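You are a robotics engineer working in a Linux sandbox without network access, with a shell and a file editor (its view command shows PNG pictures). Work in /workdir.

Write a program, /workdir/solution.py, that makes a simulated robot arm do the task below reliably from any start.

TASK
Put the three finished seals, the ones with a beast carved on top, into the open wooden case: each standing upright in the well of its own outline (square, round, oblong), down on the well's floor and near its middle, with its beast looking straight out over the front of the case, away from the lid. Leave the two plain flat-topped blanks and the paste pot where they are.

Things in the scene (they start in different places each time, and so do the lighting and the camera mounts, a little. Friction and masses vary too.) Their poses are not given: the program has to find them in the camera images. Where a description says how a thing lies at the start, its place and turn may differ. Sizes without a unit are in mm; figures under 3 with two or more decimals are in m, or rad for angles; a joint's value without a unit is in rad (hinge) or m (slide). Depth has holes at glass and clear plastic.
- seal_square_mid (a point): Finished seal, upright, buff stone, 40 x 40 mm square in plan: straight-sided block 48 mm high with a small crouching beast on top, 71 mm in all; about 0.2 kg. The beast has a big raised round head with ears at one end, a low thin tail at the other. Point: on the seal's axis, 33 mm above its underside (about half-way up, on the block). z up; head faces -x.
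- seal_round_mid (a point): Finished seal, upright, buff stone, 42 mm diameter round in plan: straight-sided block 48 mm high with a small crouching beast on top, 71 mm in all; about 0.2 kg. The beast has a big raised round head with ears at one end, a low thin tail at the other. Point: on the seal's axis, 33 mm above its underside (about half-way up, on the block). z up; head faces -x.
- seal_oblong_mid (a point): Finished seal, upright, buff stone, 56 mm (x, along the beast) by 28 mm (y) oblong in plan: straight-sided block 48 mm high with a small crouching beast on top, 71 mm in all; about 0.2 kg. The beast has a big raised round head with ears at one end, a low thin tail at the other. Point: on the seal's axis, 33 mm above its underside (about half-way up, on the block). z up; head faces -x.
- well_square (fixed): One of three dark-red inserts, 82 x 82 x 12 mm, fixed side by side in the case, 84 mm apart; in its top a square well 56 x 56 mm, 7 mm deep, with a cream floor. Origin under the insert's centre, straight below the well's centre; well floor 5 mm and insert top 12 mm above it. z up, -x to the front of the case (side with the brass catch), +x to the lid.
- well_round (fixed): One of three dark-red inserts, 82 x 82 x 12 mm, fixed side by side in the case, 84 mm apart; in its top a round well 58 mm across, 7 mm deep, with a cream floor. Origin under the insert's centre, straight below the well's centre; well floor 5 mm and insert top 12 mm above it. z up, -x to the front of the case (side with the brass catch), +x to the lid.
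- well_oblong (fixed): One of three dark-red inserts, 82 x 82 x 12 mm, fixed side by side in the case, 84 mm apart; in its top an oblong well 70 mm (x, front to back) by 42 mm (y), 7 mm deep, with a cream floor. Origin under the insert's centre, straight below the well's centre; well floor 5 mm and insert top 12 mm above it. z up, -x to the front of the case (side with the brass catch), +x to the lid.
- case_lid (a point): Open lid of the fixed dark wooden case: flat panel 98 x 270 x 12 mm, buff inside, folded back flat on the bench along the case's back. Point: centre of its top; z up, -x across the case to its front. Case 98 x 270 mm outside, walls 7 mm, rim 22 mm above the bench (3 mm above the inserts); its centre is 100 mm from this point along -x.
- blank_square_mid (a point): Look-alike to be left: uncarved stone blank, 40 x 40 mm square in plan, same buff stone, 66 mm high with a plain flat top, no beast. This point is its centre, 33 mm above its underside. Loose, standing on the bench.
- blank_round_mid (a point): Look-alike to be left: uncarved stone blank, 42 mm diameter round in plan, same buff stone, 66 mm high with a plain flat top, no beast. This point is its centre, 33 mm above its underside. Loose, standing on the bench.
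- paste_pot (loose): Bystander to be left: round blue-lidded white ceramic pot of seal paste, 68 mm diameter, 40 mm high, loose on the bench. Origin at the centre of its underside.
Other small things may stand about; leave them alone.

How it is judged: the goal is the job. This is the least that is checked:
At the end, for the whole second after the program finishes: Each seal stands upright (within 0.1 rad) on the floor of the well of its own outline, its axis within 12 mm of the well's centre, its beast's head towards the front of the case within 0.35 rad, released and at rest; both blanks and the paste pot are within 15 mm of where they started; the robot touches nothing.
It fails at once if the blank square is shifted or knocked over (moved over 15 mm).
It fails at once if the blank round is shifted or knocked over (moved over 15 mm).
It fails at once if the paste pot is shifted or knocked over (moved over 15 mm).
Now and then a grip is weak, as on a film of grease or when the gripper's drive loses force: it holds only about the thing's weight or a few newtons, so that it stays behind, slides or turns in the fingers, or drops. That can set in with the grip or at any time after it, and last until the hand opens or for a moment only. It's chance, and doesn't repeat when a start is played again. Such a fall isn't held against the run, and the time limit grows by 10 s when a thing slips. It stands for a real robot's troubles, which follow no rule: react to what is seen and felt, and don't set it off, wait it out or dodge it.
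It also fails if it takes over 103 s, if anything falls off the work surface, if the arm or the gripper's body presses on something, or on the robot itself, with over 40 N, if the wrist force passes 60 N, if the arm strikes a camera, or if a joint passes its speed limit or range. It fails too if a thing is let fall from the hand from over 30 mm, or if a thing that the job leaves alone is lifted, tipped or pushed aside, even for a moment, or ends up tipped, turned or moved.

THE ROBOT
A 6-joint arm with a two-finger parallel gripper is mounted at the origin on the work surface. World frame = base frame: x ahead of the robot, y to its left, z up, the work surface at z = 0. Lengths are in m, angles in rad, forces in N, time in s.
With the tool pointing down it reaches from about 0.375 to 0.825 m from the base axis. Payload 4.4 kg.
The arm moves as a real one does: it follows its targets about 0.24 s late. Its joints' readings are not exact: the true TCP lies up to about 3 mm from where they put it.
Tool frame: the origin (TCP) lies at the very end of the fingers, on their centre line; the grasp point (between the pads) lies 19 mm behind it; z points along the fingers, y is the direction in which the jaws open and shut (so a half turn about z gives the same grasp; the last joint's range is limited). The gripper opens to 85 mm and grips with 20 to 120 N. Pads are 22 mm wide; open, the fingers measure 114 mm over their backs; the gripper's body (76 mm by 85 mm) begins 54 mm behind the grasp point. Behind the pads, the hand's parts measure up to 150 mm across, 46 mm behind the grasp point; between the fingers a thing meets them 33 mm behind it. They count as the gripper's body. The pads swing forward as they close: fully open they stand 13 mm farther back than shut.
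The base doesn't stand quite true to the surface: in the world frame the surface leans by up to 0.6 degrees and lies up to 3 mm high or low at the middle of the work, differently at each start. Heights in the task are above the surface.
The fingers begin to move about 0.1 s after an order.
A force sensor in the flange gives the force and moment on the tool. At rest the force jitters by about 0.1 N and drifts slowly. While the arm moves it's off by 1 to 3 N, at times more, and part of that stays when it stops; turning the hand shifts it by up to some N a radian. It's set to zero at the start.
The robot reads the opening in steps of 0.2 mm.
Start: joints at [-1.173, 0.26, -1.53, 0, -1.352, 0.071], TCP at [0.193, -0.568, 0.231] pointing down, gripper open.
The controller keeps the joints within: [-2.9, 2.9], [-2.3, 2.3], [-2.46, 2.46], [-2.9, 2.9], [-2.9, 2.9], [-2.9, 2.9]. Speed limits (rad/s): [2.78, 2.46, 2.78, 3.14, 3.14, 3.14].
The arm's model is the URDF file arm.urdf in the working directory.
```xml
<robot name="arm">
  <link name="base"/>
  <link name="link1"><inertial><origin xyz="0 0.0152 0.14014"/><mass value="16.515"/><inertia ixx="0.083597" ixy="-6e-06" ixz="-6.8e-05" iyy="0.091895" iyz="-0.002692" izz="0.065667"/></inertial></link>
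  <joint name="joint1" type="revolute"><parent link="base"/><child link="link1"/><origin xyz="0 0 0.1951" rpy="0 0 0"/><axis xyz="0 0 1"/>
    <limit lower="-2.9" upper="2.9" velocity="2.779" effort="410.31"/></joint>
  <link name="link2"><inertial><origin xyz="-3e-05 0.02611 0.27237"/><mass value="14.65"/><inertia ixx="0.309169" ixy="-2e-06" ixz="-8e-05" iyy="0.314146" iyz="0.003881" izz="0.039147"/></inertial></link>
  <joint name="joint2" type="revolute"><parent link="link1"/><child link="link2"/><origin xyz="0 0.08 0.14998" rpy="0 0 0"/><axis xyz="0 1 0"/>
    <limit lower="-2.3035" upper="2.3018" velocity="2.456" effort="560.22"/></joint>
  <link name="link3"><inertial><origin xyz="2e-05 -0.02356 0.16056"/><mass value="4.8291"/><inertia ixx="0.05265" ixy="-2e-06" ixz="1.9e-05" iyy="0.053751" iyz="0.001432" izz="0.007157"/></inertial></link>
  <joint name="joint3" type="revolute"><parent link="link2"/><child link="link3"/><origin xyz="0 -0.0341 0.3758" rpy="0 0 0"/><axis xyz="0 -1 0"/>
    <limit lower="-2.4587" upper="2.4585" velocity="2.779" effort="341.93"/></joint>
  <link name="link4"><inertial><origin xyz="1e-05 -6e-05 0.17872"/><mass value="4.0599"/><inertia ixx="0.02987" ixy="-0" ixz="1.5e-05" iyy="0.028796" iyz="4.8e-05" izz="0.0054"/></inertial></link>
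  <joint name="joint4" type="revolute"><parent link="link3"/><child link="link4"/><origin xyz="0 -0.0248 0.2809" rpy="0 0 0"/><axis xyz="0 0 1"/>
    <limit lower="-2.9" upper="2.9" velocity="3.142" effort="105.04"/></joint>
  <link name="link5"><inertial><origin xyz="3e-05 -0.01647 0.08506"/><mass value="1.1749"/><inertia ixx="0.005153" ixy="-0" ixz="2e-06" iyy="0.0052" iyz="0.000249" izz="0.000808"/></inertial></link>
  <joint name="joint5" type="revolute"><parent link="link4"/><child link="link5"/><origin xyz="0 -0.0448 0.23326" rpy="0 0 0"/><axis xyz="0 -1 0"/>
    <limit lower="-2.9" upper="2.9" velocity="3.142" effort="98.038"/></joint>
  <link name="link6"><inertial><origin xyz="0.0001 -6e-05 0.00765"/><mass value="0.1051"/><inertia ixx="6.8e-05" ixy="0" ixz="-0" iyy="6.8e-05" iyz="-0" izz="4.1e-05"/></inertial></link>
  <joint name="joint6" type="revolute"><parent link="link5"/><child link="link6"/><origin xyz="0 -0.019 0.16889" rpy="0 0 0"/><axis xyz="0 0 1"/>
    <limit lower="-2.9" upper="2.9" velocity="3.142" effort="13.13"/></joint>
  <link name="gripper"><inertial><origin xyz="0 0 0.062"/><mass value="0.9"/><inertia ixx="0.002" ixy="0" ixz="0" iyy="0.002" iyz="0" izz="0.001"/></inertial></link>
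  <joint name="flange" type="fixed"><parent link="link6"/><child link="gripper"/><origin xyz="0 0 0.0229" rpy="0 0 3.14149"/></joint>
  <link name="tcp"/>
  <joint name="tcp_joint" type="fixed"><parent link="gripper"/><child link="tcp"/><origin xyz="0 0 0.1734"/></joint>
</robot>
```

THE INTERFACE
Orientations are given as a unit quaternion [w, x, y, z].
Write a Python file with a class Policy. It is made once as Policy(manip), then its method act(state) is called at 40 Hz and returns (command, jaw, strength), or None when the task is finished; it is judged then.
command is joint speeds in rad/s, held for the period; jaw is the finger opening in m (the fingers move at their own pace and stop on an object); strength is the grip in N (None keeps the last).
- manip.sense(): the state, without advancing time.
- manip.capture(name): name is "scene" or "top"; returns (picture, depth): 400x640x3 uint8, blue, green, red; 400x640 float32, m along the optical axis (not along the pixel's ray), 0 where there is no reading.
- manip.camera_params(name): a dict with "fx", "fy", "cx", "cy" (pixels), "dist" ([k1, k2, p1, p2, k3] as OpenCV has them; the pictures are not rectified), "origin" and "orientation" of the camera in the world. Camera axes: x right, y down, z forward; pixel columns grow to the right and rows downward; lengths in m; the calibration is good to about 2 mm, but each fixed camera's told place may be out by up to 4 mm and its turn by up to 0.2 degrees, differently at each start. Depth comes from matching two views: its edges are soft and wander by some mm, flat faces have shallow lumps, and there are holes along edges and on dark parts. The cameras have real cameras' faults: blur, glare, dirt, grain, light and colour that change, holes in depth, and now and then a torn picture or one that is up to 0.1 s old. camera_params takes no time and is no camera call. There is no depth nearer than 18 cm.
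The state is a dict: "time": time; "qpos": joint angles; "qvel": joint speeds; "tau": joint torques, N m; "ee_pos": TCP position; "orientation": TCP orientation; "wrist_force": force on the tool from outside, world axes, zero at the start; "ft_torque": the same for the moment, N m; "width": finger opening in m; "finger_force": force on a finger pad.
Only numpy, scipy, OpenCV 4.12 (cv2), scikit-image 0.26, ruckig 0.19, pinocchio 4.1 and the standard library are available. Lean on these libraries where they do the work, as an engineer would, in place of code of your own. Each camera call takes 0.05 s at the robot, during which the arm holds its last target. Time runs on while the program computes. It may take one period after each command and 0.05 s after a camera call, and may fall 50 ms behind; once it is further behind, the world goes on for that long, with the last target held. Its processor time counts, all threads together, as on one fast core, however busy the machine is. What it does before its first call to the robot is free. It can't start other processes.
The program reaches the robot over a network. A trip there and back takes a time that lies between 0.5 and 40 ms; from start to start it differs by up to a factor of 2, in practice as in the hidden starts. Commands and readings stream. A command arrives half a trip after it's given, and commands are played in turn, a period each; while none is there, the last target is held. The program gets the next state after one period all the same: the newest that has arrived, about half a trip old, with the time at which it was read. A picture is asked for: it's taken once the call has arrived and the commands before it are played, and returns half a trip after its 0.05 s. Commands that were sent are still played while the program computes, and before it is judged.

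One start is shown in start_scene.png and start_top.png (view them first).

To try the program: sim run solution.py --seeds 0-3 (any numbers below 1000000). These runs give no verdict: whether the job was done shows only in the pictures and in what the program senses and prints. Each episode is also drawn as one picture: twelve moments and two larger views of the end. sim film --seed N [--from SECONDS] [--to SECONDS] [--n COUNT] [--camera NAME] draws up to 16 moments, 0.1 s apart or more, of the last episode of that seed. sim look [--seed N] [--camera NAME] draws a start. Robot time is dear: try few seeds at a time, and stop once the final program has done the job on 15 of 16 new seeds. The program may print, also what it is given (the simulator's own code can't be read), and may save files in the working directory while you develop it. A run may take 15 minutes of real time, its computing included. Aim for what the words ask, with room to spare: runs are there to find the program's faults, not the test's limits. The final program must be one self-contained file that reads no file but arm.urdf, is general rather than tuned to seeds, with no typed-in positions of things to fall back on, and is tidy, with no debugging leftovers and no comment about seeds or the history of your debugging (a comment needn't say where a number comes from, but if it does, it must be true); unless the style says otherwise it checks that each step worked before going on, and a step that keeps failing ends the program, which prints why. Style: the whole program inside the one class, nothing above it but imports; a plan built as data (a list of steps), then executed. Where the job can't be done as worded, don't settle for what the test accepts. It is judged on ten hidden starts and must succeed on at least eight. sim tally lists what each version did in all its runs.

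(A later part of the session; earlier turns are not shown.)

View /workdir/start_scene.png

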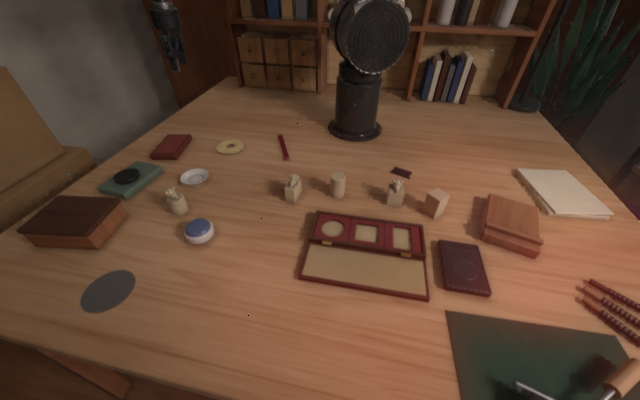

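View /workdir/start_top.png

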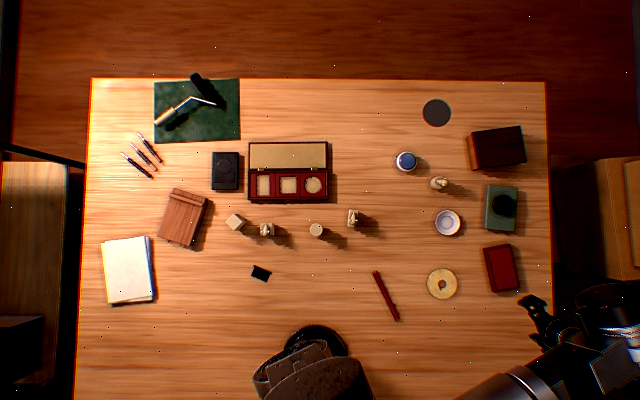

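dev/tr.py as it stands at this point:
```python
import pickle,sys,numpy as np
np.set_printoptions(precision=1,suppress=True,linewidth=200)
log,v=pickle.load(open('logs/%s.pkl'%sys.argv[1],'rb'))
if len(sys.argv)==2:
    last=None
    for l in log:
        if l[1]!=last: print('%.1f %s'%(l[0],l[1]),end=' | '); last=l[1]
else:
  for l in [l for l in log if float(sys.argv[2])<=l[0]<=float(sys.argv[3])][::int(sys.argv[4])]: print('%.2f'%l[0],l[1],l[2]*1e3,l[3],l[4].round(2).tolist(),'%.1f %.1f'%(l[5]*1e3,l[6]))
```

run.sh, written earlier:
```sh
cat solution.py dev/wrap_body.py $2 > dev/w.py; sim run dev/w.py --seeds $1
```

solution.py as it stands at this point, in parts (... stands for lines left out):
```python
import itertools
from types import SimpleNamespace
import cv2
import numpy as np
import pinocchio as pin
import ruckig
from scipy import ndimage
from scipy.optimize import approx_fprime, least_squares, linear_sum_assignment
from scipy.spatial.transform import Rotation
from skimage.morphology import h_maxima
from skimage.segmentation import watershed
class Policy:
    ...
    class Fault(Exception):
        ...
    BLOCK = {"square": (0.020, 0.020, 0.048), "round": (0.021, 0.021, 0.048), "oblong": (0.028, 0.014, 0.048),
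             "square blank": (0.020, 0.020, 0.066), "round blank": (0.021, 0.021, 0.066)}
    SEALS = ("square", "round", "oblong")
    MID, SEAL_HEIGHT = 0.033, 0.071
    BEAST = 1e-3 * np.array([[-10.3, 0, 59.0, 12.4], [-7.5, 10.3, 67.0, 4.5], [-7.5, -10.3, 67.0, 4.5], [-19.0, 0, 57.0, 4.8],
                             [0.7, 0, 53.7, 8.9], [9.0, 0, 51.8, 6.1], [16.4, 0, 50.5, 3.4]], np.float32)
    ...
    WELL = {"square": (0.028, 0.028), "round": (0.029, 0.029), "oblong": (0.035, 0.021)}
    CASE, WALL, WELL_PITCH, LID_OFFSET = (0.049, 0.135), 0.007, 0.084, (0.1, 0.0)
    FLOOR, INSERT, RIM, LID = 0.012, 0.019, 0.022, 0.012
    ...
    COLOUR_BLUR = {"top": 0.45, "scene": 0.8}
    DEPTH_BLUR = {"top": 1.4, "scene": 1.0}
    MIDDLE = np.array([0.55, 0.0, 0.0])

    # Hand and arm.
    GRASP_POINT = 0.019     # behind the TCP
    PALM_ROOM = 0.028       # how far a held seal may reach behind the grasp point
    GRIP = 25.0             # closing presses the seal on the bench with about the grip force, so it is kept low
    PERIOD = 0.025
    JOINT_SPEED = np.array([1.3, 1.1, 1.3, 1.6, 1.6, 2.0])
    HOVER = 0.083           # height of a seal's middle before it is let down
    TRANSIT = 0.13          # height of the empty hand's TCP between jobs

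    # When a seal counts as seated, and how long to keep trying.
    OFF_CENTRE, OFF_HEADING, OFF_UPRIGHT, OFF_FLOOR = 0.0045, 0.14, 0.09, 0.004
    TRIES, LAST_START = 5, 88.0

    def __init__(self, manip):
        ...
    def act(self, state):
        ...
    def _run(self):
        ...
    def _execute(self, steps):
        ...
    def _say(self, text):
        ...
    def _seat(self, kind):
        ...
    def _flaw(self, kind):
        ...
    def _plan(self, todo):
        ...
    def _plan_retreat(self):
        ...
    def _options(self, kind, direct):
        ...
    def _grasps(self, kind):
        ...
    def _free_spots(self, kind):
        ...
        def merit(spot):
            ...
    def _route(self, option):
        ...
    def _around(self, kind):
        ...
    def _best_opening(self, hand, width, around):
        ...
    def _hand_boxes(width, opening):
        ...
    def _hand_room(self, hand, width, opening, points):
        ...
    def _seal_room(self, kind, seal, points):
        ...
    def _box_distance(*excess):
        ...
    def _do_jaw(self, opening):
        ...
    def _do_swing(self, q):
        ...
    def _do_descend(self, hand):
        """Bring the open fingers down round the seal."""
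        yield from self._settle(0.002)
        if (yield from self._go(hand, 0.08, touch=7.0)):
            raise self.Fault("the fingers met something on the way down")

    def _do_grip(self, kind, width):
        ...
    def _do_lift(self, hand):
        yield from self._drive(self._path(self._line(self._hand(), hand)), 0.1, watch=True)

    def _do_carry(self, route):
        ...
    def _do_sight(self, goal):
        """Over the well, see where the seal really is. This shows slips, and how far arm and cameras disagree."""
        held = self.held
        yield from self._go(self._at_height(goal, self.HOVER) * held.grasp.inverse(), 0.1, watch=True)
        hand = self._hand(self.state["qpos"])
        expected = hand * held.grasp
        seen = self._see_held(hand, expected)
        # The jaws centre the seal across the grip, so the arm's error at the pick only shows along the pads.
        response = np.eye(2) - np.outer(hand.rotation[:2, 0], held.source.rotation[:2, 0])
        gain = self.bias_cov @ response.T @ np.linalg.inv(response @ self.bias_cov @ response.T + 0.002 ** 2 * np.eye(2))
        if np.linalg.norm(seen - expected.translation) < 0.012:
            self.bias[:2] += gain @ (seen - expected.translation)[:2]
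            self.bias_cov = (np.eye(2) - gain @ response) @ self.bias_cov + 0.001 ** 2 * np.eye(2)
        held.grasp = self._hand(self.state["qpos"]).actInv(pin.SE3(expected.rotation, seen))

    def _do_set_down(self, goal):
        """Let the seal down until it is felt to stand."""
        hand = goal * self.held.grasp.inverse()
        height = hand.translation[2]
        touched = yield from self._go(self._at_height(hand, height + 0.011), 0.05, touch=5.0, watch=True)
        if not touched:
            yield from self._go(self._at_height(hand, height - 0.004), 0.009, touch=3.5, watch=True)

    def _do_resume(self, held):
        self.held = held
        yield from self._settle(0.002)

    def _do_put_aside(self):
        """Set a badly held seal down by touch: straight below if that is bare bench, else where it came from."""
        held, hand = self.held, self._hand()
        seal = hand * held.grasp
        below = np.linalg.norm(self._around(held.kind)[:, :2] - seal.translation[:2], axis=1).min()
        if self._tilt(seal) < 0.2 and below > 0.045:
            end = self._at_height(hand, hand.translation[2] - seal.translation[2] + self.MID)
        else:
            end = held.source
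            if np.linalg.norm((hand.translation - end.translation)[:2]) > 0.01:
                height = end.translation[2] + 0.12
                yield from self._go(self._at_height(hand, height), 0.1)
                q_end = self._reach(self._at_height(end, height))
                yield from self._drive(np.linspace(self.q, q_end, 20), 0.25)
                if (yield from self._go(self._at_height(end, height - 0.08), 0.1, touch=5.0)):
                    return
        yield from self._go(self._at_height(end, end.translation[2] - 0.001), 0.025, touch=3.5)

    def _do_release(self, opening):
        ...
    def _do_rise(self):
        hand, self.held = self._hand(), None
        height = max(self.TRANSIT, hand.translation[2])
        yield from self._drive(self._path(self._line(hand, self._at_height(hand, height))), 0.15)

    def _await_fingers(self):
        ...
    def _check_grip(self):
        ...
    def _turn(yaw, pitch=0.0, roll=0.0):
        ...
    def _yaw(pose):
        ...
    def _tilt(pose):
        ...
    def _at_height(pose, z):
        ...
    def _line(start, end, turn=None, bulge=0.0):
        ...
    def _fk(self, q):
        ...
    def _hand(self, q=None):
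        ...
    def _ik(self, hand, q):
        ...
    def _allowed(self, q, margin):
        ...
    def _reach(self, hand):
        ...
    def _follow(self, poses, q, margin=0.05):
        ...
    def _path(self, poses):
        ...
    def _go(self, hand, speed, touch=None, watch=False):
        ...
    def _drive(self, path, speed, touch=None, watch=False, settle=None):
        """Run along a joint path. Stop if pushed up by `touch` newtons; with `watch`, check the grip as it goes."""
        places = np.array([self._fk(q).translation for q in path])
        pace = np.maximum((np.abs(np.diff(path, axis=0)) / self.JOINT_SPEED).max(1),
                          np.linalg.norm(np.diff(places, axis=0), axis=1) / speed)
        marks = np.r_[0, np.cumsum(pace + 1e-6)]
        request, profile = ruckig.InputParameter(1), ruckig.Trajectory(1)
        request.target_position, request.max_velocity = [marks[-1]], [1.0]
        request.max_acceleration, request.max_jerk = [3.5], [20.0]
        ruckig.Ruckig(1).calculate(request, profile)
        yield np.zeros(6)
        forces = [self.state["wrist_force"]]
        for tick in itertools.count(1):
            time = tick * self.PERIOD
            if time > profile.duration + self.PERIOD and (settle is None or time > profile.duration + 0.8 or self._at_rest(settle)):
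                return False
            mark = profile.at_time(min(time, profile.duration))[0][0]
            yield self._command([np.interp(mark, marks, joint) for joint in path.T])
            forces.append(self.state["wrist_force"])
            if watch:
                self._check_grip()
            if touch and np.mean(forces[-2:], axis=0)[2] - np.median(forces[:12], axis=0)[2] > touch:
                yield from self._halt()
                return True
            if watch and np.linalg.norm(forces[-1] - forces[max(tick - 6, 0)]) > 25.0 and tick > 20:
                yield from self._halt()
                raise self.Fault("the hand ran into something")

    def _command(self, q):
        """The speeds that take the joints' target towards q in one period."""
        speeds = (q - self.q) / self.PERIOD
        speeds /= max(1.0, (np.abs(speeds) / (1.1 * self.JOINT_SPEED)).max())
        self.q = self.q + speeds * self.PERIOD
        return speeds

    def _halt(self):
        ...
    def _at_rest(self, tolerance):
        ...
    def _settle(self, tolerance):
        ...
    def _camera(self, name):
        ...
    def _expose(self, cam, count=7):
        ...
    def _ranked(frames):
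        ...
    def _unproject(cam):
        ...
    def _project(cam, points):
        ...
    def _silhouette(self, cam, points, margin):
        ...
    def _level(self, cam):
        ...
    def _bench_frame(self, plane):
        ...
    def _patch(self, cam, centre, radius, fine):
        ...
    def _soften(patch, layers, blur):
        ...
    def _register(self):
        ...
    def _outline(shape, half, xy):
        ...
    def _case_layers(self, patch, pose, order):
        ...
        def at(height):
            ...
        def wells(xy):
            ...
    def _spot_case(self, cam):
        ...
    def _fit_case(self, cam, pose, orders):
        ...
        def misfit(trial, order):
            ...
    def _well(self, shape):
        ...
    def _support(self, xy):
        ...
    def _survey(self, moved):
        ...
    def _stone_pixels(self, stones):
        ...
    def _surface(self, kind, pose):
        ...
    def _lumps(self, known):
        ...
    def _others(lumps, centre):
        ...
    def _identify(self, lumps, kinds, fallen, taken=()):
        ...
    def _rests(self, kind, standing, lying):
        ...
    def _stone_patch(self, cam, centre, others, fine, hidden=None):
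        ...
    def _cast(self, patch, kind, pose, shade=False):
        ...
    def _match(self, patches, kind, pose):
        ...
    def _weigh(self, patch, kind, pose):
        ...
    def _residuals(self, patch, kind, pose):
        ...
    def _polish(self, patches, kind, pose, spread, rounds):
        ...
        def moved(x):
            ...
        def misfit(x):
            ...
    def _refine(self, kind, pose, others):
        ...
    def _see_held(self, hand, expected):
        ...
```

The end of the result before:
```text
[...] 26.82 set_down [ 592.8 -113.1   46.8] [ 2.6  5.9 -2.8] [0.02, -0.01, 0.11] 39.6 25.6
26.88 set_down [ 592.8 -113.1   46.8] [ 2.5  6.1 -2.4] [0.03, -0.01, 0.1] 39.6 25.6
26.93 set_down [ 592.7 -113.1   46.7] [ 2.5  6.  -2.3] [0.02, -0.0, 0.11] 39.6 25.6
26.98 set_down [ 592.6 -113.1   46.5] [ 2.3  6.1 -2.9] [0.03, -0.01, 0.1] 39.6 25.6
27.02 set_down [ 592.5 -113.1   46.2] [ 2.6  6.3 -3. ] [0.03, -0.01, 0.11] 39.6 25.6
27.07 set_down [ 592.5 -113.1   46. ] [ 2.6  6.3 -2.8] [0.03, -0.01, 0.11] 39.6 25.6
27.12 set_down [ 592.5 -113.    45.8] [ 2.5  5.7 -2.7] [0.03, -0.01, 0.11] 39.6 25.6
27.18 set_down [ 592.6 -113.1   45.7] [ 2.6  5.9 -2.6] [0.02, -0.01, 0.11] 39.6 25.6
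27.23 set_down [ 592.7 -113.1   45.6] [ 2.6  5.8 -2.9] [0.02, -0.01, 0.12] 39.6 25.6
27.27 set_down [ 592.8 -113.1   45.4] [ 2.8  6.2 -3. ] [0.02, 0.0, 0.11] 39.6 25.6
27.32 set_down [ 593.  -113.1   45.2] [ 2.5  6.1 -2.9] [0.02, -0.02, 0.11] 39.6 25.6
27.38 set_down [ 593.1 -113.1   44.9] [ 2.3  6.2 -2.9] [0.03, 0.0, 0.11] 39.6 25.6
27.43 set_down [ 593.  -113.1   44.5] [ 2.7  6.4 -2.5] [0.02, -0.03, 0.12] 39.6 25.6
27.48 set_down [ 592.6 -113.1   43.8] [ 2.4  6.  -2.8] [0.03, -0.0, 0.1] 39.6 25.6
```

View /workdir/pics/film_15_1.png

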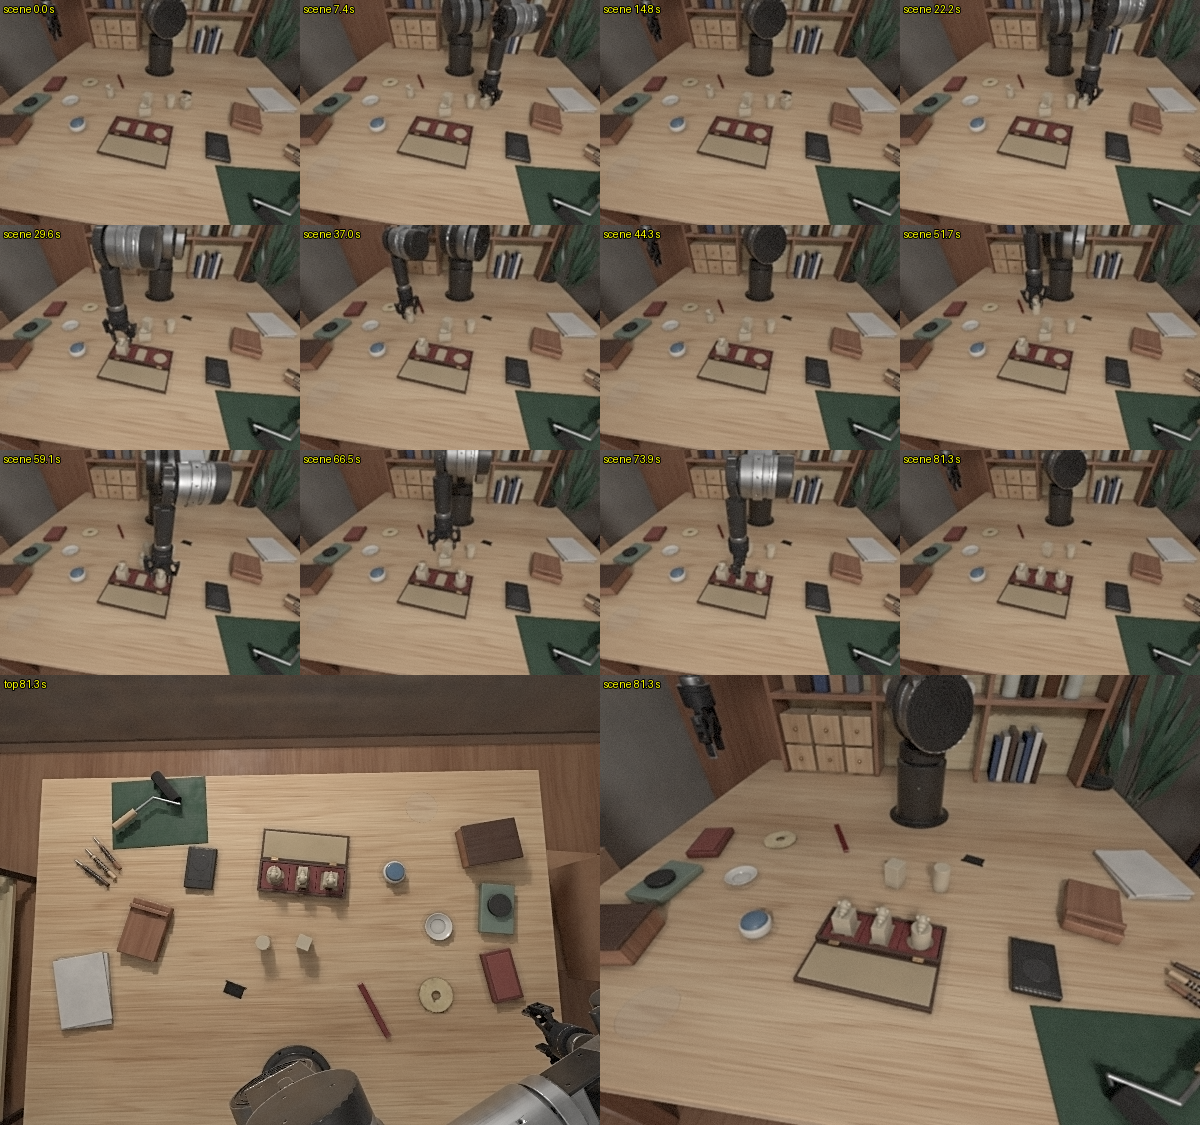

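```bash
cd /workdir; python3 dev/tr.py 0.41252 27.5 29.1 1; echo; python3 dev/tr.py 0.41252 37.5 40.4 2; ls logs
```

```bash
cd /workdir; sim film --seed 0 --from 23 --to 28.5 --n 12 --camera scene
```

```text
27.50 set_down [ 592.5 -113.    43.5] [ 2.1  5.9 -2.7] [0.02, -0.0, 0.1] 39.6 25.6
27.52 set_down [ 592.3 -113.    43.1] [ 2.   6.  -2.6] [0.03, -0.0, 0.11] 39.6 25.6
27.55 set_down [ 592.2 -113.    42.8] [ 2.4  6.  -2.6] [0.03, -0.0, 0.1] 39.6 25.6
27.57 set_down [ 592.1 -113.    42.5] [ 2.4  6.3 -2.5] [0.03, -0.01, 0.11] 39.6 25.6
27.60 set_down [ 592.  -113.    42.3] [ 2.4  6.2 -2.4] [0.03, -0.01, 0.11] 39.6 25.6
27.62 set_down [ 592.1 -113.    42. ] [ 2.4  6.1 -2.3] [0.02, -0.01, 0.11] 39.6 25.6
27.65 set_down [ 592.1 -113.    41.8] [ 2.3  6.2 -2.7] [0.03, -0.02, 0.11] 39.6 25.6
27.68 set_down [ 592.1 -113.    41.6] [ 2.7  5.9 -2.2] [0.02, -0.02, 0.11] 39.6 25.6
27.70 set_down [ 592.2 -113.    41.4] [ 2.7  6.1 -2.3] [0.02, -0.01, 0.12] 39.6 25.6
27.73 set_down [ 592.2 -113.    41.2] [ 2.5  6.4 -2.3] [0.03, -0.02, 0.11] 39.6 25.6
27.75 set_down [ 592.2 -113.    41. ] [ 2.3  6.5 -2.1] [0.02, -0.02, 0.12] 39.6 25.6
27.77 set_down [ 592.3 -113.1   40.9] [ 2.4  6.3 -2. ] [0.03, -0.03, 0.1] 39.6 25.6
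27.80 set_down [ 592.4 -113.    40.7] [ 2.4  6.4 -2.3] [0.02, -0.02, 0.12] 39.6 25.6
27.82 set_down [ 592.4 -113.    40.5] [ 2.3  6.5 -1.8] [0.03, -0.02, 0.11] 39.6 25.6
27.85 set_down [ 592.5 -113.    40.3] [ 2.4  6.7 -2.2] [0.03, -0.02, 0.12] 39.6 25.6
27.88 set_down [ 592.5 -113.1   40.2] [ 2.4  6.5 -2.6] [0.03, -0.02, 0.12] 39.6 25.6
27.90 set_down [ 592.6 -113.1   40. ] [ 2.6  6.4 -2.6] [0.02, -0.02, 0.13] 39.6 25.6
27.93 set_down [ 592.6 -113.1   39.8] [ 2.5  6.5 -2.2] [0.03, -0.01, 0.11] 39.6 25.6
27.95 set_down [ 592.7 -113.1   39.6] [ 2.3  6.6 -2.6] [0.02, -0.0, 0.12] 39.6 25.6
27.98 set_down [ 592.7 -113.1   39.4] [ 2.3  6.6 -2.3] [0.02, -0.02, 0.12] 39.6 25.6
28.00 set_down [ 592.8 -113.1   39.3] [ 2.5  6.4 -2.1] [0.03, -0.02, 0.12] 39.6 25.6
28.02 set_down [ 592.8 -113.1   39.1] [ 2.6  6.6 -2.4] [0.02, -0.02, 0.11] 39.6 25.6
28.05 set_down [ 592.9 -113.1   38.9] [ 2.9  6.4 -2.2] [0.02, -0.02, 0.11] 39.6 25.6
28.07 set_down [ 592.9 -113.1   38.7] [ 2.9  6.2 -2.3] [0.03, -0.02, 0.11] 39.6 25.6
28.10 set_down [ 593.  -113.1   38.5] [ 3.   6.4 -2.1] [0.02, -0.02, 0.12] 39.6 25.6
28.12 set_down [ 593.  -113.1   38.3] [ 2.9  6.2 -2.4] [0.03, -0.02, 0.11] 39.6 25.6
28.15 set_down [ 593.1 -113.1   38.1] [ 3.   6.6 -2.2] [0.02, -0.01, 0.11] 39.6 25.6
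28.18 set_down [ 593.  -113.1   37.8] [ 3.   6.2 -2.4] [0.02, -0.03, 0.12] 39.6 25.6
28.20 set_down [ 592.9 -113.1   37.5] [ 3.   6.6 -2.6] [0.03, -0.02, 0.12] 39.6 25.6
28.23 set_down [ 592.7 -113.1   37.2] [ 3.2  6.2 -2.6] [0.03, -0.01, 0.12] 39.6 25.6
28.25 set_down [ 592.5 -113.1   36.8] [ 2.8  6.  -2.6] [0.02, -0.02, 0.12] 39.6 25.6
28.27 set_down [ 592.4 -113.    36.5] [ 2.7  5.6 -2.5] [0.02, -0.02, 0.11] 39.6 25.6
28.30 set_down [ 592.2 -113.    36.2] [3.5 6.5 3.2] [0.0, -0.1, 0.13] 39.6 26.4
28.32 set_down [ 592.3 -113.    36.1] [ 4.4  7.1 18.5] [0.17, -0.04, 0.09] 39.6 28.1
28.35 set_down [ 592.4 -113.1   36. ] [ 2.7  8.6 29.9] [0.43, 0.42, 0.07] 39.6 29.4
28.38 set_down [ 592.5 -113.1   36. ] [ 2.6  9.  31.8] [0.65, 0.36, 0.08] 39.6 29.7
28.40 set_down [ 592.5 -113.1   36. ] [ 1.5 10.  33.3] [0.74, 0.64, 0.1] 39.6 29.9
28.43 set_down [ 592.5 -113.1   36. ] [ 0.6  9.8 34. ] [0.74, 0.72, 0.1] 39.6 30.0
28.45 set_down [ 592.5 -113.1   36. ] [ 0.8 10.1 34.2] [0.74, 0.73, 0.09] 39.6 30.0
28.48 set_down [ 592.5 -113.1   36. ] [ 1.  10.  34.1] [0.76, 0.72, 0.09] 39.6 30.0
28.50 set_down [ 592.5 -113.1   36. ] [ 0.8 10.1 34.1] [0.75, 0.72, 0.09] 39.6 30.0
28.52 set_down [ 592.5 -113.1   36. ] [ 0.8 10.1 34.1] [0.75, 0.73, 0.09] 39.6 30.0
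28.55 release [ 592.5 -113.1   36. ] [ 0.7  9.9 33.9] [0.76, 0.72, 0.09] 39.6 30.0
28.57 release [ 592.5 -113.1   36. ] [ 1.  10.  34.1] [0.76, 0.73, 0.09] 39.6 30.0
28.60 release [ 592.5 -113.1   36. ] [ 0.9  9.9 34.2] [0.76, 0.73, 0.09] 39.6 30.0
28.62 release [ 592.5 -113.1   36. ] [ 0.9  9.9 33.9] [0.75, 0.73, 0.09] 39.6 30.0
28.65 release [ 592.5 -113.1   35.9] [5.1 5.2 5.4] [-0.05, -0.2, 0.11] 40.0 5.0
28.68 release [ 592.3 -113.1   35.7] [ 2.1  5.7 -1.4] [0.02, 0.04, 0.1] 43.0 0.0
28.70 release [ 592.4 -113.1   35.8] [3.5 6.  0.6] [0.04, -0.06, 0.1] 46.7 0.0
28.73 release [ 592.3 -113.    35.7] [ 2.1  6.1 -0.7] [0.02, 0.01, 0.12] 50.4 0.0
28.75 release [ 592.4 -113.    35.8] [3.1 6.  0.3] [0.03, -0.03, 0.11] 54.1 0.0
28.77 release [ 592.3 -113.    35.7] [ 2.6  5.8 -0.5] [0.02, -0.01, 0.11] 57.7 0.0
28.80 release [ 592.4 -113.1   35.8] [2.8 6.  0.3] [0.03, -0.02, 0.12] 61.0 0.0
28.82 release [ 592.3 -113.    35.8] [ 2.9  6.  -0.1] [0.03, -0.02, 0.11] 61.8 0.0
28.85 release [ 592.4 -113.1   35.8] [ 2.9  6.1 -0.3] [0.03, -0.02, 0.12] 62.0 0.0
28.88 release [ 592.3 -113.    35.8] [ 2.7  6.1 -0.4] [0.03, -0.02, 0.12] 62.0 0.0
28.90 release [ 592.4 -113.    35.8] [ 3.   6.3 -0.2] [0.02, -0.02, 0.11] 62.0 0.0
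28.93 release [ 592.4 -113.    35.8] [ 2.8  6.1 -0.2] [0.02, -0.02, 0.12] 62.0 0.0
28.95 release [ 592.3 -113.1   35.8] [ 2.9  6.2 -0.2] [0.03, -0.01, 0.1] 62.0 0.0
28.98 rise [ 592.3 -113.    35.8] [ 2.9  6.1 -0.1] [0.04, -0.02, 0.11] 62.0 0.0
29.00 rise [ 592.4 -113.    35.8] [ 2.9  6.1 -0.1] [0.02, -0.02, 0.11] 62.0 0.0
29.02 rise [ 592.4 -113.    35.8] [ 2.9  6.4 -0.2] [0.03, -0.02, 0.11] 62.0 0.0
29.05 rise [ 592.3 -113.1   35.8] [ 3.   6.1 -0.4] [0.02, -0.03, 0.11] 62.0 0.0
29.07 rise [ 592.3 -113.1   35.8] [ 2.8  6.  -0.1] [0.03, -0.01, 0.11] 62.0 0.0
29.10 rise [ 592.3 -113.1   35.8] [ 2.8  6.2 -0.4] [0.03, -0.02, 0.11] 62.0 0.0

37.51 grip [ 364.9 -246.9   24.9] [-1.6 10.   0.3] [0.06, 0.01, 0.16] 64.1 0.0
37.56 grip [ 364.9 -247.    24.9] [-1.5 10.3  0.6] [0.06, -0.01, 0.15] 64.1 0.0
37.61 grip [ 364.8 -246.9   24.8] [-1.3 10.5  0.2] [0.05, -0.0, 0.15] 60.4 0.0
37.66 grip [ 364.7 -246.9   24.6] [-1.6 10.4  0.1] [0.06, -0.01, 0.15] 53.2 0.0
37.71 grip [ 364.6 -246.8   24.5] [-1.7 10.5 -0. ] [0.06, -0.01, 0.16] 45.9 0.0
37.76 grip [ 364.6 -246.9   24.4] [ 1.5 12.1 21.1] [0.33, -0.55, 0.15] 41.2 24.6
37.81 grip [ 364.6 -246.9   24.4] [ 2.5 15.  21.9] [0.89, -0.69, 0.12] 41.2 24.6
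37.86 grip [ 364.6 -246.9   24.4] [ 2.4 15.2 21.7] [0.89, -0.69, 0.12] 41.2 24.6
37.91 lift [ 364.6 -246.9   24.4] [ 2.4 15.  21.7] [0.9, -0.7, 0.13] 41.2 24.6
37.96 lift [ 364.6 -246.9   24.4] [ 2.3 14.9 21.8] [0.89, -0.69, 0.13] 41.2 24.6
38.01 lift [ 364.6 -246.9   24.4] [ 2.5 14.9 21.6] [0.9, -0.69, 0.14] 41.2 24.6
38.06 lift [ 364.6 -246.9   24.4] [ 2.4 15.  21.6] [0.89, -0.69, 0.13] 41.2 24.6
38.11 lift [ 364.6 -246.9   24.4] [ 2.3 15.  21.6] [0.89, -0.69, 0.13] 41.2 24.6
38.16 lift [ 364.6 -246.9   24.4] [ 2.2 14.9 21.6] [0.9, -0.7, 0.13] 41.2 24.6
38.21 lift [ 364.6 -246.9   24.4] [ 2.4 14.8 21.8] [0.89, -0.69, 0.13] 41.2 24.6
38.26 lift [ 364.6 -246.9   24.4] [ 2.3 14.9 21.6] [0.89, -0.68, 0.13] 41.2 24.6
38.31 lift [ 364.6 -246.9   24.4] [ 1.4 13.3 15.2] [0.65, -0.5, 0.15] 41.2 24.3
38.36 lift [ 364.2 -246.7   24.8] [-0.5 10.  -2. ] [0.03, -0.05, 0.16] 41.2 25.6
38.41 lift [ 362.5 -245.8   26. ] [-1.2 10.5 -2.6] [0.04, -0.0, 0.15] 41.2 25.6
38.46 lift [ 360.8 -244.9   28.3] [-1.6 11.5 -2.6] [0.07, 0.01, 0.16] 41.2 25.6
38.51 lift [ 359.7 -244.3   31.8] [-1.7 10.8 -2.8] [0.08, 0.04, 0.15] 41.2 25.6
38.56 lift [ 360.4 -244.7   35.8] [-1.8 11.9 -1.9] [0.09, 0.09, 0.15] 41.2 25.6
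38.61 lift [ 362.  -245.5   38.3] [-0.9 10.5 -1.4] [0.03, -0.05, 0.15] 41.2 25.6
38.66 resume [ 362.2 -245.6   38.7] [-1.7 10.9 -1.7] [0.07, 0.03, 0.16] 41.2 25.6
38.71 resume [ 362.7 -245.9   37.8] [-1.8 11.  -1.5] [0.06, -0.01, 0.16] 41.2 25.6
38.76 resume [ 363.2 -246.2   35.8] [-1.  10.5 -1. ] [0.03, -0.04, 0.17] 41.2 25.6
38.81 resume [ 362.7 -245.9   33.3] [-0.8 10.6 -1.6] [0.04, -0.02, 0.16] 41.2 25.6
38.86 resume [ 361.9 -245.5   30.8] [-1.5 10.4 -2.6] [0.05, 0.0, 0.15] 41.2 25.6
38.91 resume [ 361.  -245.    28.6] [-1.4 10.7 -2.2] [0.06, -0.01, 0.15] 41.2 25.6
38.96 put_aside [ 360.5 -244.7   27.1] [-1.1 10.7 -2.3] [0.06, -0.01, 0.15] 41.2 25.6
39.01 put_aside [ 360.3 -244.6   26.3] [-1.6 10.7 -2. ] [0.06, -0.01, 0.16] 41.2 25.6
39.06 put_aside [ 360.4 -244.7   26.1] [-1.5 10.6 -2. ] [0.06, 0.01, 0.16] 41.2 25.6
39.11 put_aside [ 360.5 -244.8   26.1] [-1.2 10.8 -1.5] [0.05, -0.02, 0.16] 41.2 25.6
39.16 put_aside [ 360.7 -244.8   26.1] [-1.4 11.1 -1.6] [0.06, -0.01, 0.16] 41.2 25.6
39.21 put_aside [ 360.8 -244.9   26.1] [-1.4 10.9 -1.8] [0.05, -0.02, 0.16] 41.2 25.6
39.26 put_aside [ 360.9 -245.    26.1] [-1.5 11.2 -1.7] [0.05, -0.02, 0.16] 41.2 25.6
39.31 put_aside [ 361.2 -245.1   26.1] [-1.5 10.9 -1.9] [0.05, -0.02, 0.16] 41.2 25.6
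39.36 put_aside [ 361.5 -245.3   26.1] [-1.6 11.  -2.1] [0.06, -0.0, 0.16] 41.2 25.6
39.41 put_aside [ 361.8 -245.5   26.1] [-1.8 10.7 -1.9] [0.06, -0.02, 0.16] 41.2 25.6
39.46 put_aside [ 362.2 -245.7   26.1] [-1.9 11.  -2. ] [0.05, -0.01, 0.16] 41.2 25.6
39.51 put_aside [ 362.6 -245.9   26.1] [-1.7 10.6 -1.9] [0.06, -0.01, 0.16] 41.2 25.6
39.56 put_aside [ 362.9 -246.1   26.1] [-1.9 10.5 -1.7] [0.06, -0.01, 0.16] 41.2 25.6
39.61 put_aside [ 363.2 -246.2   26. ] [-1.3 11.  -1.9] [0.06, -0.01, 0.17] 41.2 25.6
39.66 put_aside [ 363.2 -246.2   25.7] [-1.7 10.8 -2. ] [0.05, -0.02, 0.16] 41.2 25.6
39.71 put_aside [ 363.1 -246.1   25.3] [-1.8 10.8 -1.9] [0.05, -0.0, 0.17] 41.2 25.6
39.76 put_aside [ 362.9 -246.    24.8] [-1.6 11.  -2. ] [0.05, -0.01, 0.16] 41.2 25.6
39.81 put_aside [ 362.8 -246.    24.5] [-2.6 12.1 19.6] [0.08, 0.02, 0.16] 41.2 27.6
39.86 put_aside [ 362.7 -246.    24.3] [-0.1 17.8 42.2] [1.2, -0.57, 0.15] 41.2 29.6
39.91 put_aside [ 362.7 -246.    24.3] [ 0.6 18.2 43.3] [1.3, -0.64, 0.14] 41.2 29.7
39.96 put_aside [ 362.7 -246.    24.3] [ 0.4 18.3 43.3] [1.31, -0.64, 0.13] 41.2 29.7
40.01 put_aside [ 362.7 -246.1   24.3] [ 0.1 18.3 43.3] [1.3, -0.66, 0.14] 41.2 29.7
40.06 release [ 362.6 -246.    24.3] [ 0.3 18.5 43.2] [1.31, -0.64, 0.14] 41.2 29.7
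40.11 release [ 362.7 -246.1   24.3] [ 0.2 18.3 43.4] [1.31, -0.66, 0.13] 41.2 29.7
40.16 release [ 362.4 -245.9   24.1] [-2.6 11.5 -0.5] [0.09, 0.06, 0.16] 44.7 0.0
40.21 release [ 362.5 -246.    24.2] [-1.8 10.8  0.9] [0.05, -0.02, 0.16] 51.8 0.0
40.26 release [ 362.4 -246.    24.1] [-1.8 10.7  0.7] [0.05, -0.02, 0.16] 53.2 0.0
40.31 release [ 362.5 -246.    24.1] [-1.9 10.8  0.3] [0.05, -0.01, 0.16] 53.2 0.0
40.36 release [ 362.5 -246.    24.2] [-2.  10.5  0.2] [0.05, -0.01, 0.17] 53.2 0.0
0.41252.pkl
```

```text
picture: /workdir/pics/part_0_0.png
```

View /workdir/pics/part_0_0.png

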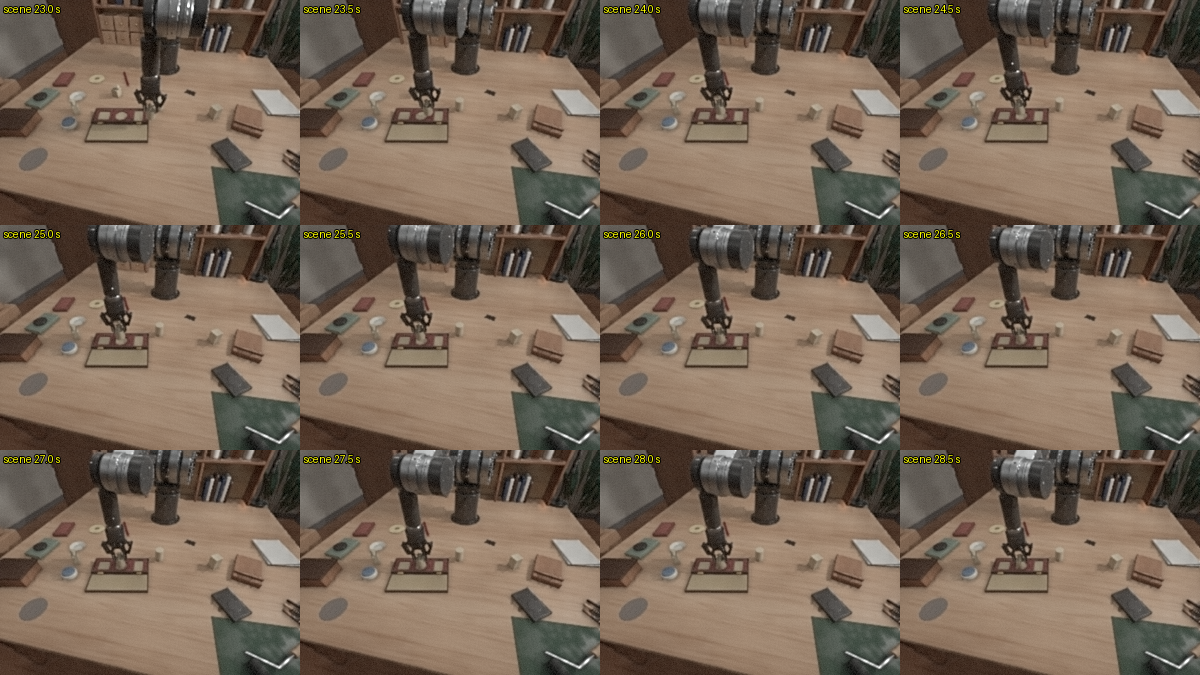

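```bash
cd /workdir; python3 - <<'E'
s=open('solution.py').read()
def rep(a,b):
    global s
    assert s.count(a)==1,(s.count(a),a); s=s.replace(a,b)
rep("GRIP = 25.0             # closing presses the seal on the bench with about the grip force, so it is kept low",
    "GRIP = 20.0             # low, because a held seal that meets the bench is pressed on it until the pads slide\n    LET_GO = 0.0015         # a seal is let go this far above its support, for the same reason")
rep("TRANSIT = 0.13 ","TRANSIT = 0.125")
rep("""        yield from self._settle(0.002)
        if (yield from self._go(hand, 0.08, touch=7.0)):""","""        yield from self._settle(0.006)
        if (yield from self._go(hand, 0.11, touch=7.0)):""")
rep("yield from self._drive(self._path(self._line(self._hand(), hand)), 0.1, watch=True)","yield from self._go(hand, 0.12, watch=True, settle=None)")
rep("""        yield from self._go(self._at_height(goal, self.HOVER) * held.grasp.inverse(), 0.1, watch=True)
""","""        yield from self._go(self._at_height(goal, self.HOVER) * held.grasp.inverse(), 0.12, watch=True, settle=0.0015)
""")
a=s.index('        """Let the seal down until'); b=s.index("    def _do_resume")
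s=s[:a]+'''        """Let the seal down onto its goal, or until it is felt to stand."""
        hand = goal * self.held.grasp.inverse()
        yield from self._go(self._at_height(hand, hand.translation[2] + self.LET_GO), 0.05, touch=5.0, watch=True)

'''+s[b:]
rep("self._at_height(end, end.translation[2] - 0.001), 0.025, touch=3.5)","self._at_height(end, end.translation[2] + self.LET_GO), 0.025, touch=3.5)")
rep("""        yield from self._drive(self._path(self._line(hand, self._at_height(hand, height))), 0.15)""","""        yield from self._go(self._at_height(hand, height), 0.2, settle=None)""")
a=s.index("    def _go("); b=s.index("        marks = np.r_")
s=s[:a]+'''    def _go(self, hand, speed, touch=None, watch=False, settle=0.001):
        """Move the hand straight up or down, creeping at the low end where the joints' friction would jerk it aside."""
        poses = self._line(self._hand(), hand)
        heights = np.array([pose.translation[2] for pose in poses])
        speeds = np.minimum(0.02 + 3.5 * (heights - heights.min()), speed)
        return (yield from self._drive(self._path(poses), speeds, touch, watch, settle))

    def _drive(self, path, speed, touch=None, watch=False, settle=None):
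        """Run along a joint path. With `watch`, check the grip on the way; with `settle`, wait for the arm to arrive.

        Stops and returns True if the hand is pushed up by more than `touch` newtons.
        """
        places = np.array([self._fk(q).translation for q in path])
        pace = np.maximum((np.abs(np.diff(path, axis=0)) / self.JOINT_SPEED).max(1),
                          np.linalg.norm(np.diff(places, axis=0), axis=1) / speed)
'''+s[b:]
a=s.index("            if watch and np.linalg.norm(forces"); b=s.index("\n    def _command")
s=s[:a]+s[b:]
rep("""        forces = [self.state["wrist_force"]]""","""        forces = [self.state["wrist_force"][2]]""")
rep("""forces.append(self.state["wrist_force"])""","""forces.append(self.state["wrist_force"][2])""")
rep("np.mean(forces[-2:], axis=0)[2] - np.median(forces[:12], axis=0)[2] > touch","np.mean(forces[-2:]) - np.median(forces[:12]) > touch")
open('solution.py','w').write(s)
s=open('dev/wrap_body.py').read()
rep("        if moved:\n","        s.dump()\n        if moved:\n")
open('dev/wrap_body.py','w').write(s)
E
time sh dev/run.sh 0,2,4,10 || sh dev/run.sh 2-5
```

```text
seed 0: ran (62.63 s, 3.6 s of it while the program computed)
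  peaks (forces smoothed over 0.04 s; joint_speed as a share of its limit): {'wrist_N': 13.57, 'joint_speed': 0.63}
  printed:
    id 0.41774
          grip w=41.2 dFz=14 ff=20; carry ffmin=20 dFz=-0.5; seen [-0.5 -0.5 -5.6] bias [0. 0.]; touch dz=1.9 Fpk=0
          err [4.2 2.4 2.2] yaw 0.01 tilt 0.00
     16.2 s  the round seal is 5 mm from the middle of its well
          grip w=41.2 dFz=13 ff=20; carry ffmin=21 dFz=-0.6; seen [-3.   0.5 -0.1] bias [-0.1 -0.4]; touch dz=2.8 Fpk=10
          err [2.6 0.6 1.7] yaw -0.00 tilt 0.00
     30.4 s  the round seal is seated
          grip w=27.9 dFz=10 ff=21; carry ffmin=20 dFz=-0.1; seen [ 0.1  0.5 -0.3] bias [-0.3  0. ]; touch dz=2.1 Fpk=1
          err [3.  1.3 1.6] yaw -0.04 tilt 0.00
     45.7 s  the oblong seal is seated
          grip w=39.6 dFz=13 ff=21; carry ffmin=20 dFz=0.1; seen [4.7 1.6 0.2] bias [-0.2  0.2]; touch dz=2.3 Fpk=0
          err [2.8 0.7 1.8] yaw 0.01 tilt 0.00
     59.8 s  the square seal is seated
     59.8 s  all three seals are seated
seed 2: ran (52.78 s, 3.48 s of it while the program computed)
  peaks (forces smoothed over 0.04 s; joint_speed as a share of its limit): {'wrist_N': 14.78, 'joint_speed': 0.63}
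  printed:
    id 0.41005
          grip w=39.6 dFz=15 ff=21; carry ffmin=20 dFz=-0.8; seen [-0.1  4.6 -0.1] bias [0. 0.]; touch dz=2.1 Fpk=1
          err [ 1.6 -2.1  0.8] yaw -0.02 tilt 0.00
     15.4 s  the square seal is seated
          grip w=27.7 dFz=11 ff=23; carry ffmin=21 dFz=0.7; seen [-2.   1.4 -0.2] bias [-0.2  3.1]; touch dz=2.2 Fpk=1
          err [-174.5   70.9  -12. ] yaw 3.09 tilt 0.00
     34.4 s  the oblong seal is 188 mm from the middle of its well
          grip w=41.4 dFz=14 ff=20; carry ffmin=21 dFz=0.0; seen [2.5 1.3 0.7] bias [-2.   3.3]; touch dz=2.1 Fpk=0
          err [-168.   239.6  -12. ] yaw 0.74 tilt 0.00
     49.2 s  the round seal is 293 mm from the middle of its well
     49.2 s  giving up: no safe way to move the round seal
seed 4: ran (50.98 s, 3.34 s of it while the program computed)
  peaks (forces smoothed over 0.04 s; joint_speed as a share of its limit): {'wrist_N': 21.73, 'joint_speed': 0.62}
  printed:
    id 0.41029
          grip w=41.4 dFz=14 ff=20; carry ffmin=24 dFz=-1.1; seen [ 3.1  1.9 -0.1] bias [0. 0.]; touch dz=2.6 Fpk=23
          err [-1.5  0.1 -0.2] yaw -0.03 tilt 0.00
     16.5 s  the round seal is seated
          grip w=40.4 dFz=23 ff=19; carry ffmin=20 dFz=-0.5; seen [ 0.2  0.1 -0.2] bias [-0.  1.]; touch dz=2.6 Fpk=25
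          err [0.1 1.2 0.5] yaw -0.01 tilt 0.00
     31.4 s  the square seal is seated
          grip w=55.9 dFz=17 ff=20; carry ffmin=22 dFz=-0.4; seen [-3.5  0.9 -0.6] bias [0.1 1.1]; touch dz=2.2 Fpk=1
          err [ 3.3 -0.3  0.5] yaw -0.01 tilt 0.00
     48.2 s  the oblong seal is seated
     48.2 s  all three seals are seated
seed 10: ran (50.51 s, 3.3 s of it while the program computed)
  peaks (forces smoothed over 0.04 s; joint_speed as a share of its limit): {'wrist_N': 16.06, 'joint_speed': 0.56}
  printed:
    id 0.44642
          grip w=39.6 dFz=14 ff=21; carry ffmin=20 dFz=-0.1; seen [-2.2  1.7 -0.3] bias [0. 0.]; touch dz=2.2 Fpk=1
          err [ 0.9  0.4 -0.6] yaw 0.01 tilt 0.00
     16.9 s  the square seal is seated
          grip w=27.5 dFz=15 ff=23; carry ffmin=21 dFz=-0.6; seen [-0.8  0.  -0.5] bias [-0.6  1.4]; touch dz=2.2 Fpk=1
          err [-0.9  0.3 -0. ] yaw -0.03 tilt 0.00
     32.0 s  the oblong seal is seated
          grip w=41.4 dFz=16 ff=20; carry ffmin=20 dFz=0.5; seen [-0.4 -1.  -0. ] bias [-0.6  1.6]; touch dz=2.1 Fpk=1
          err [1.  0.5 0.6] yaw 0.01 tilt 0.00
     47.6 s  the round seal is seated
     47.6 s  all three seals are seated
seed 0 drawn, picture: /workdir/pics/film_19_0.png
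seed 2 drawn, picture: /workdir/pics/film_19_2.png
seed 4 drawn, picture: /workdir/pics/film_19_4.png
seed 10 drawn, picture: /workdir/pics/film_19_10.png
4 run

real	2m27.403s
user	0m0.047s
sys	0m0.008s
```

View /workdir/pics/film_19_2.png

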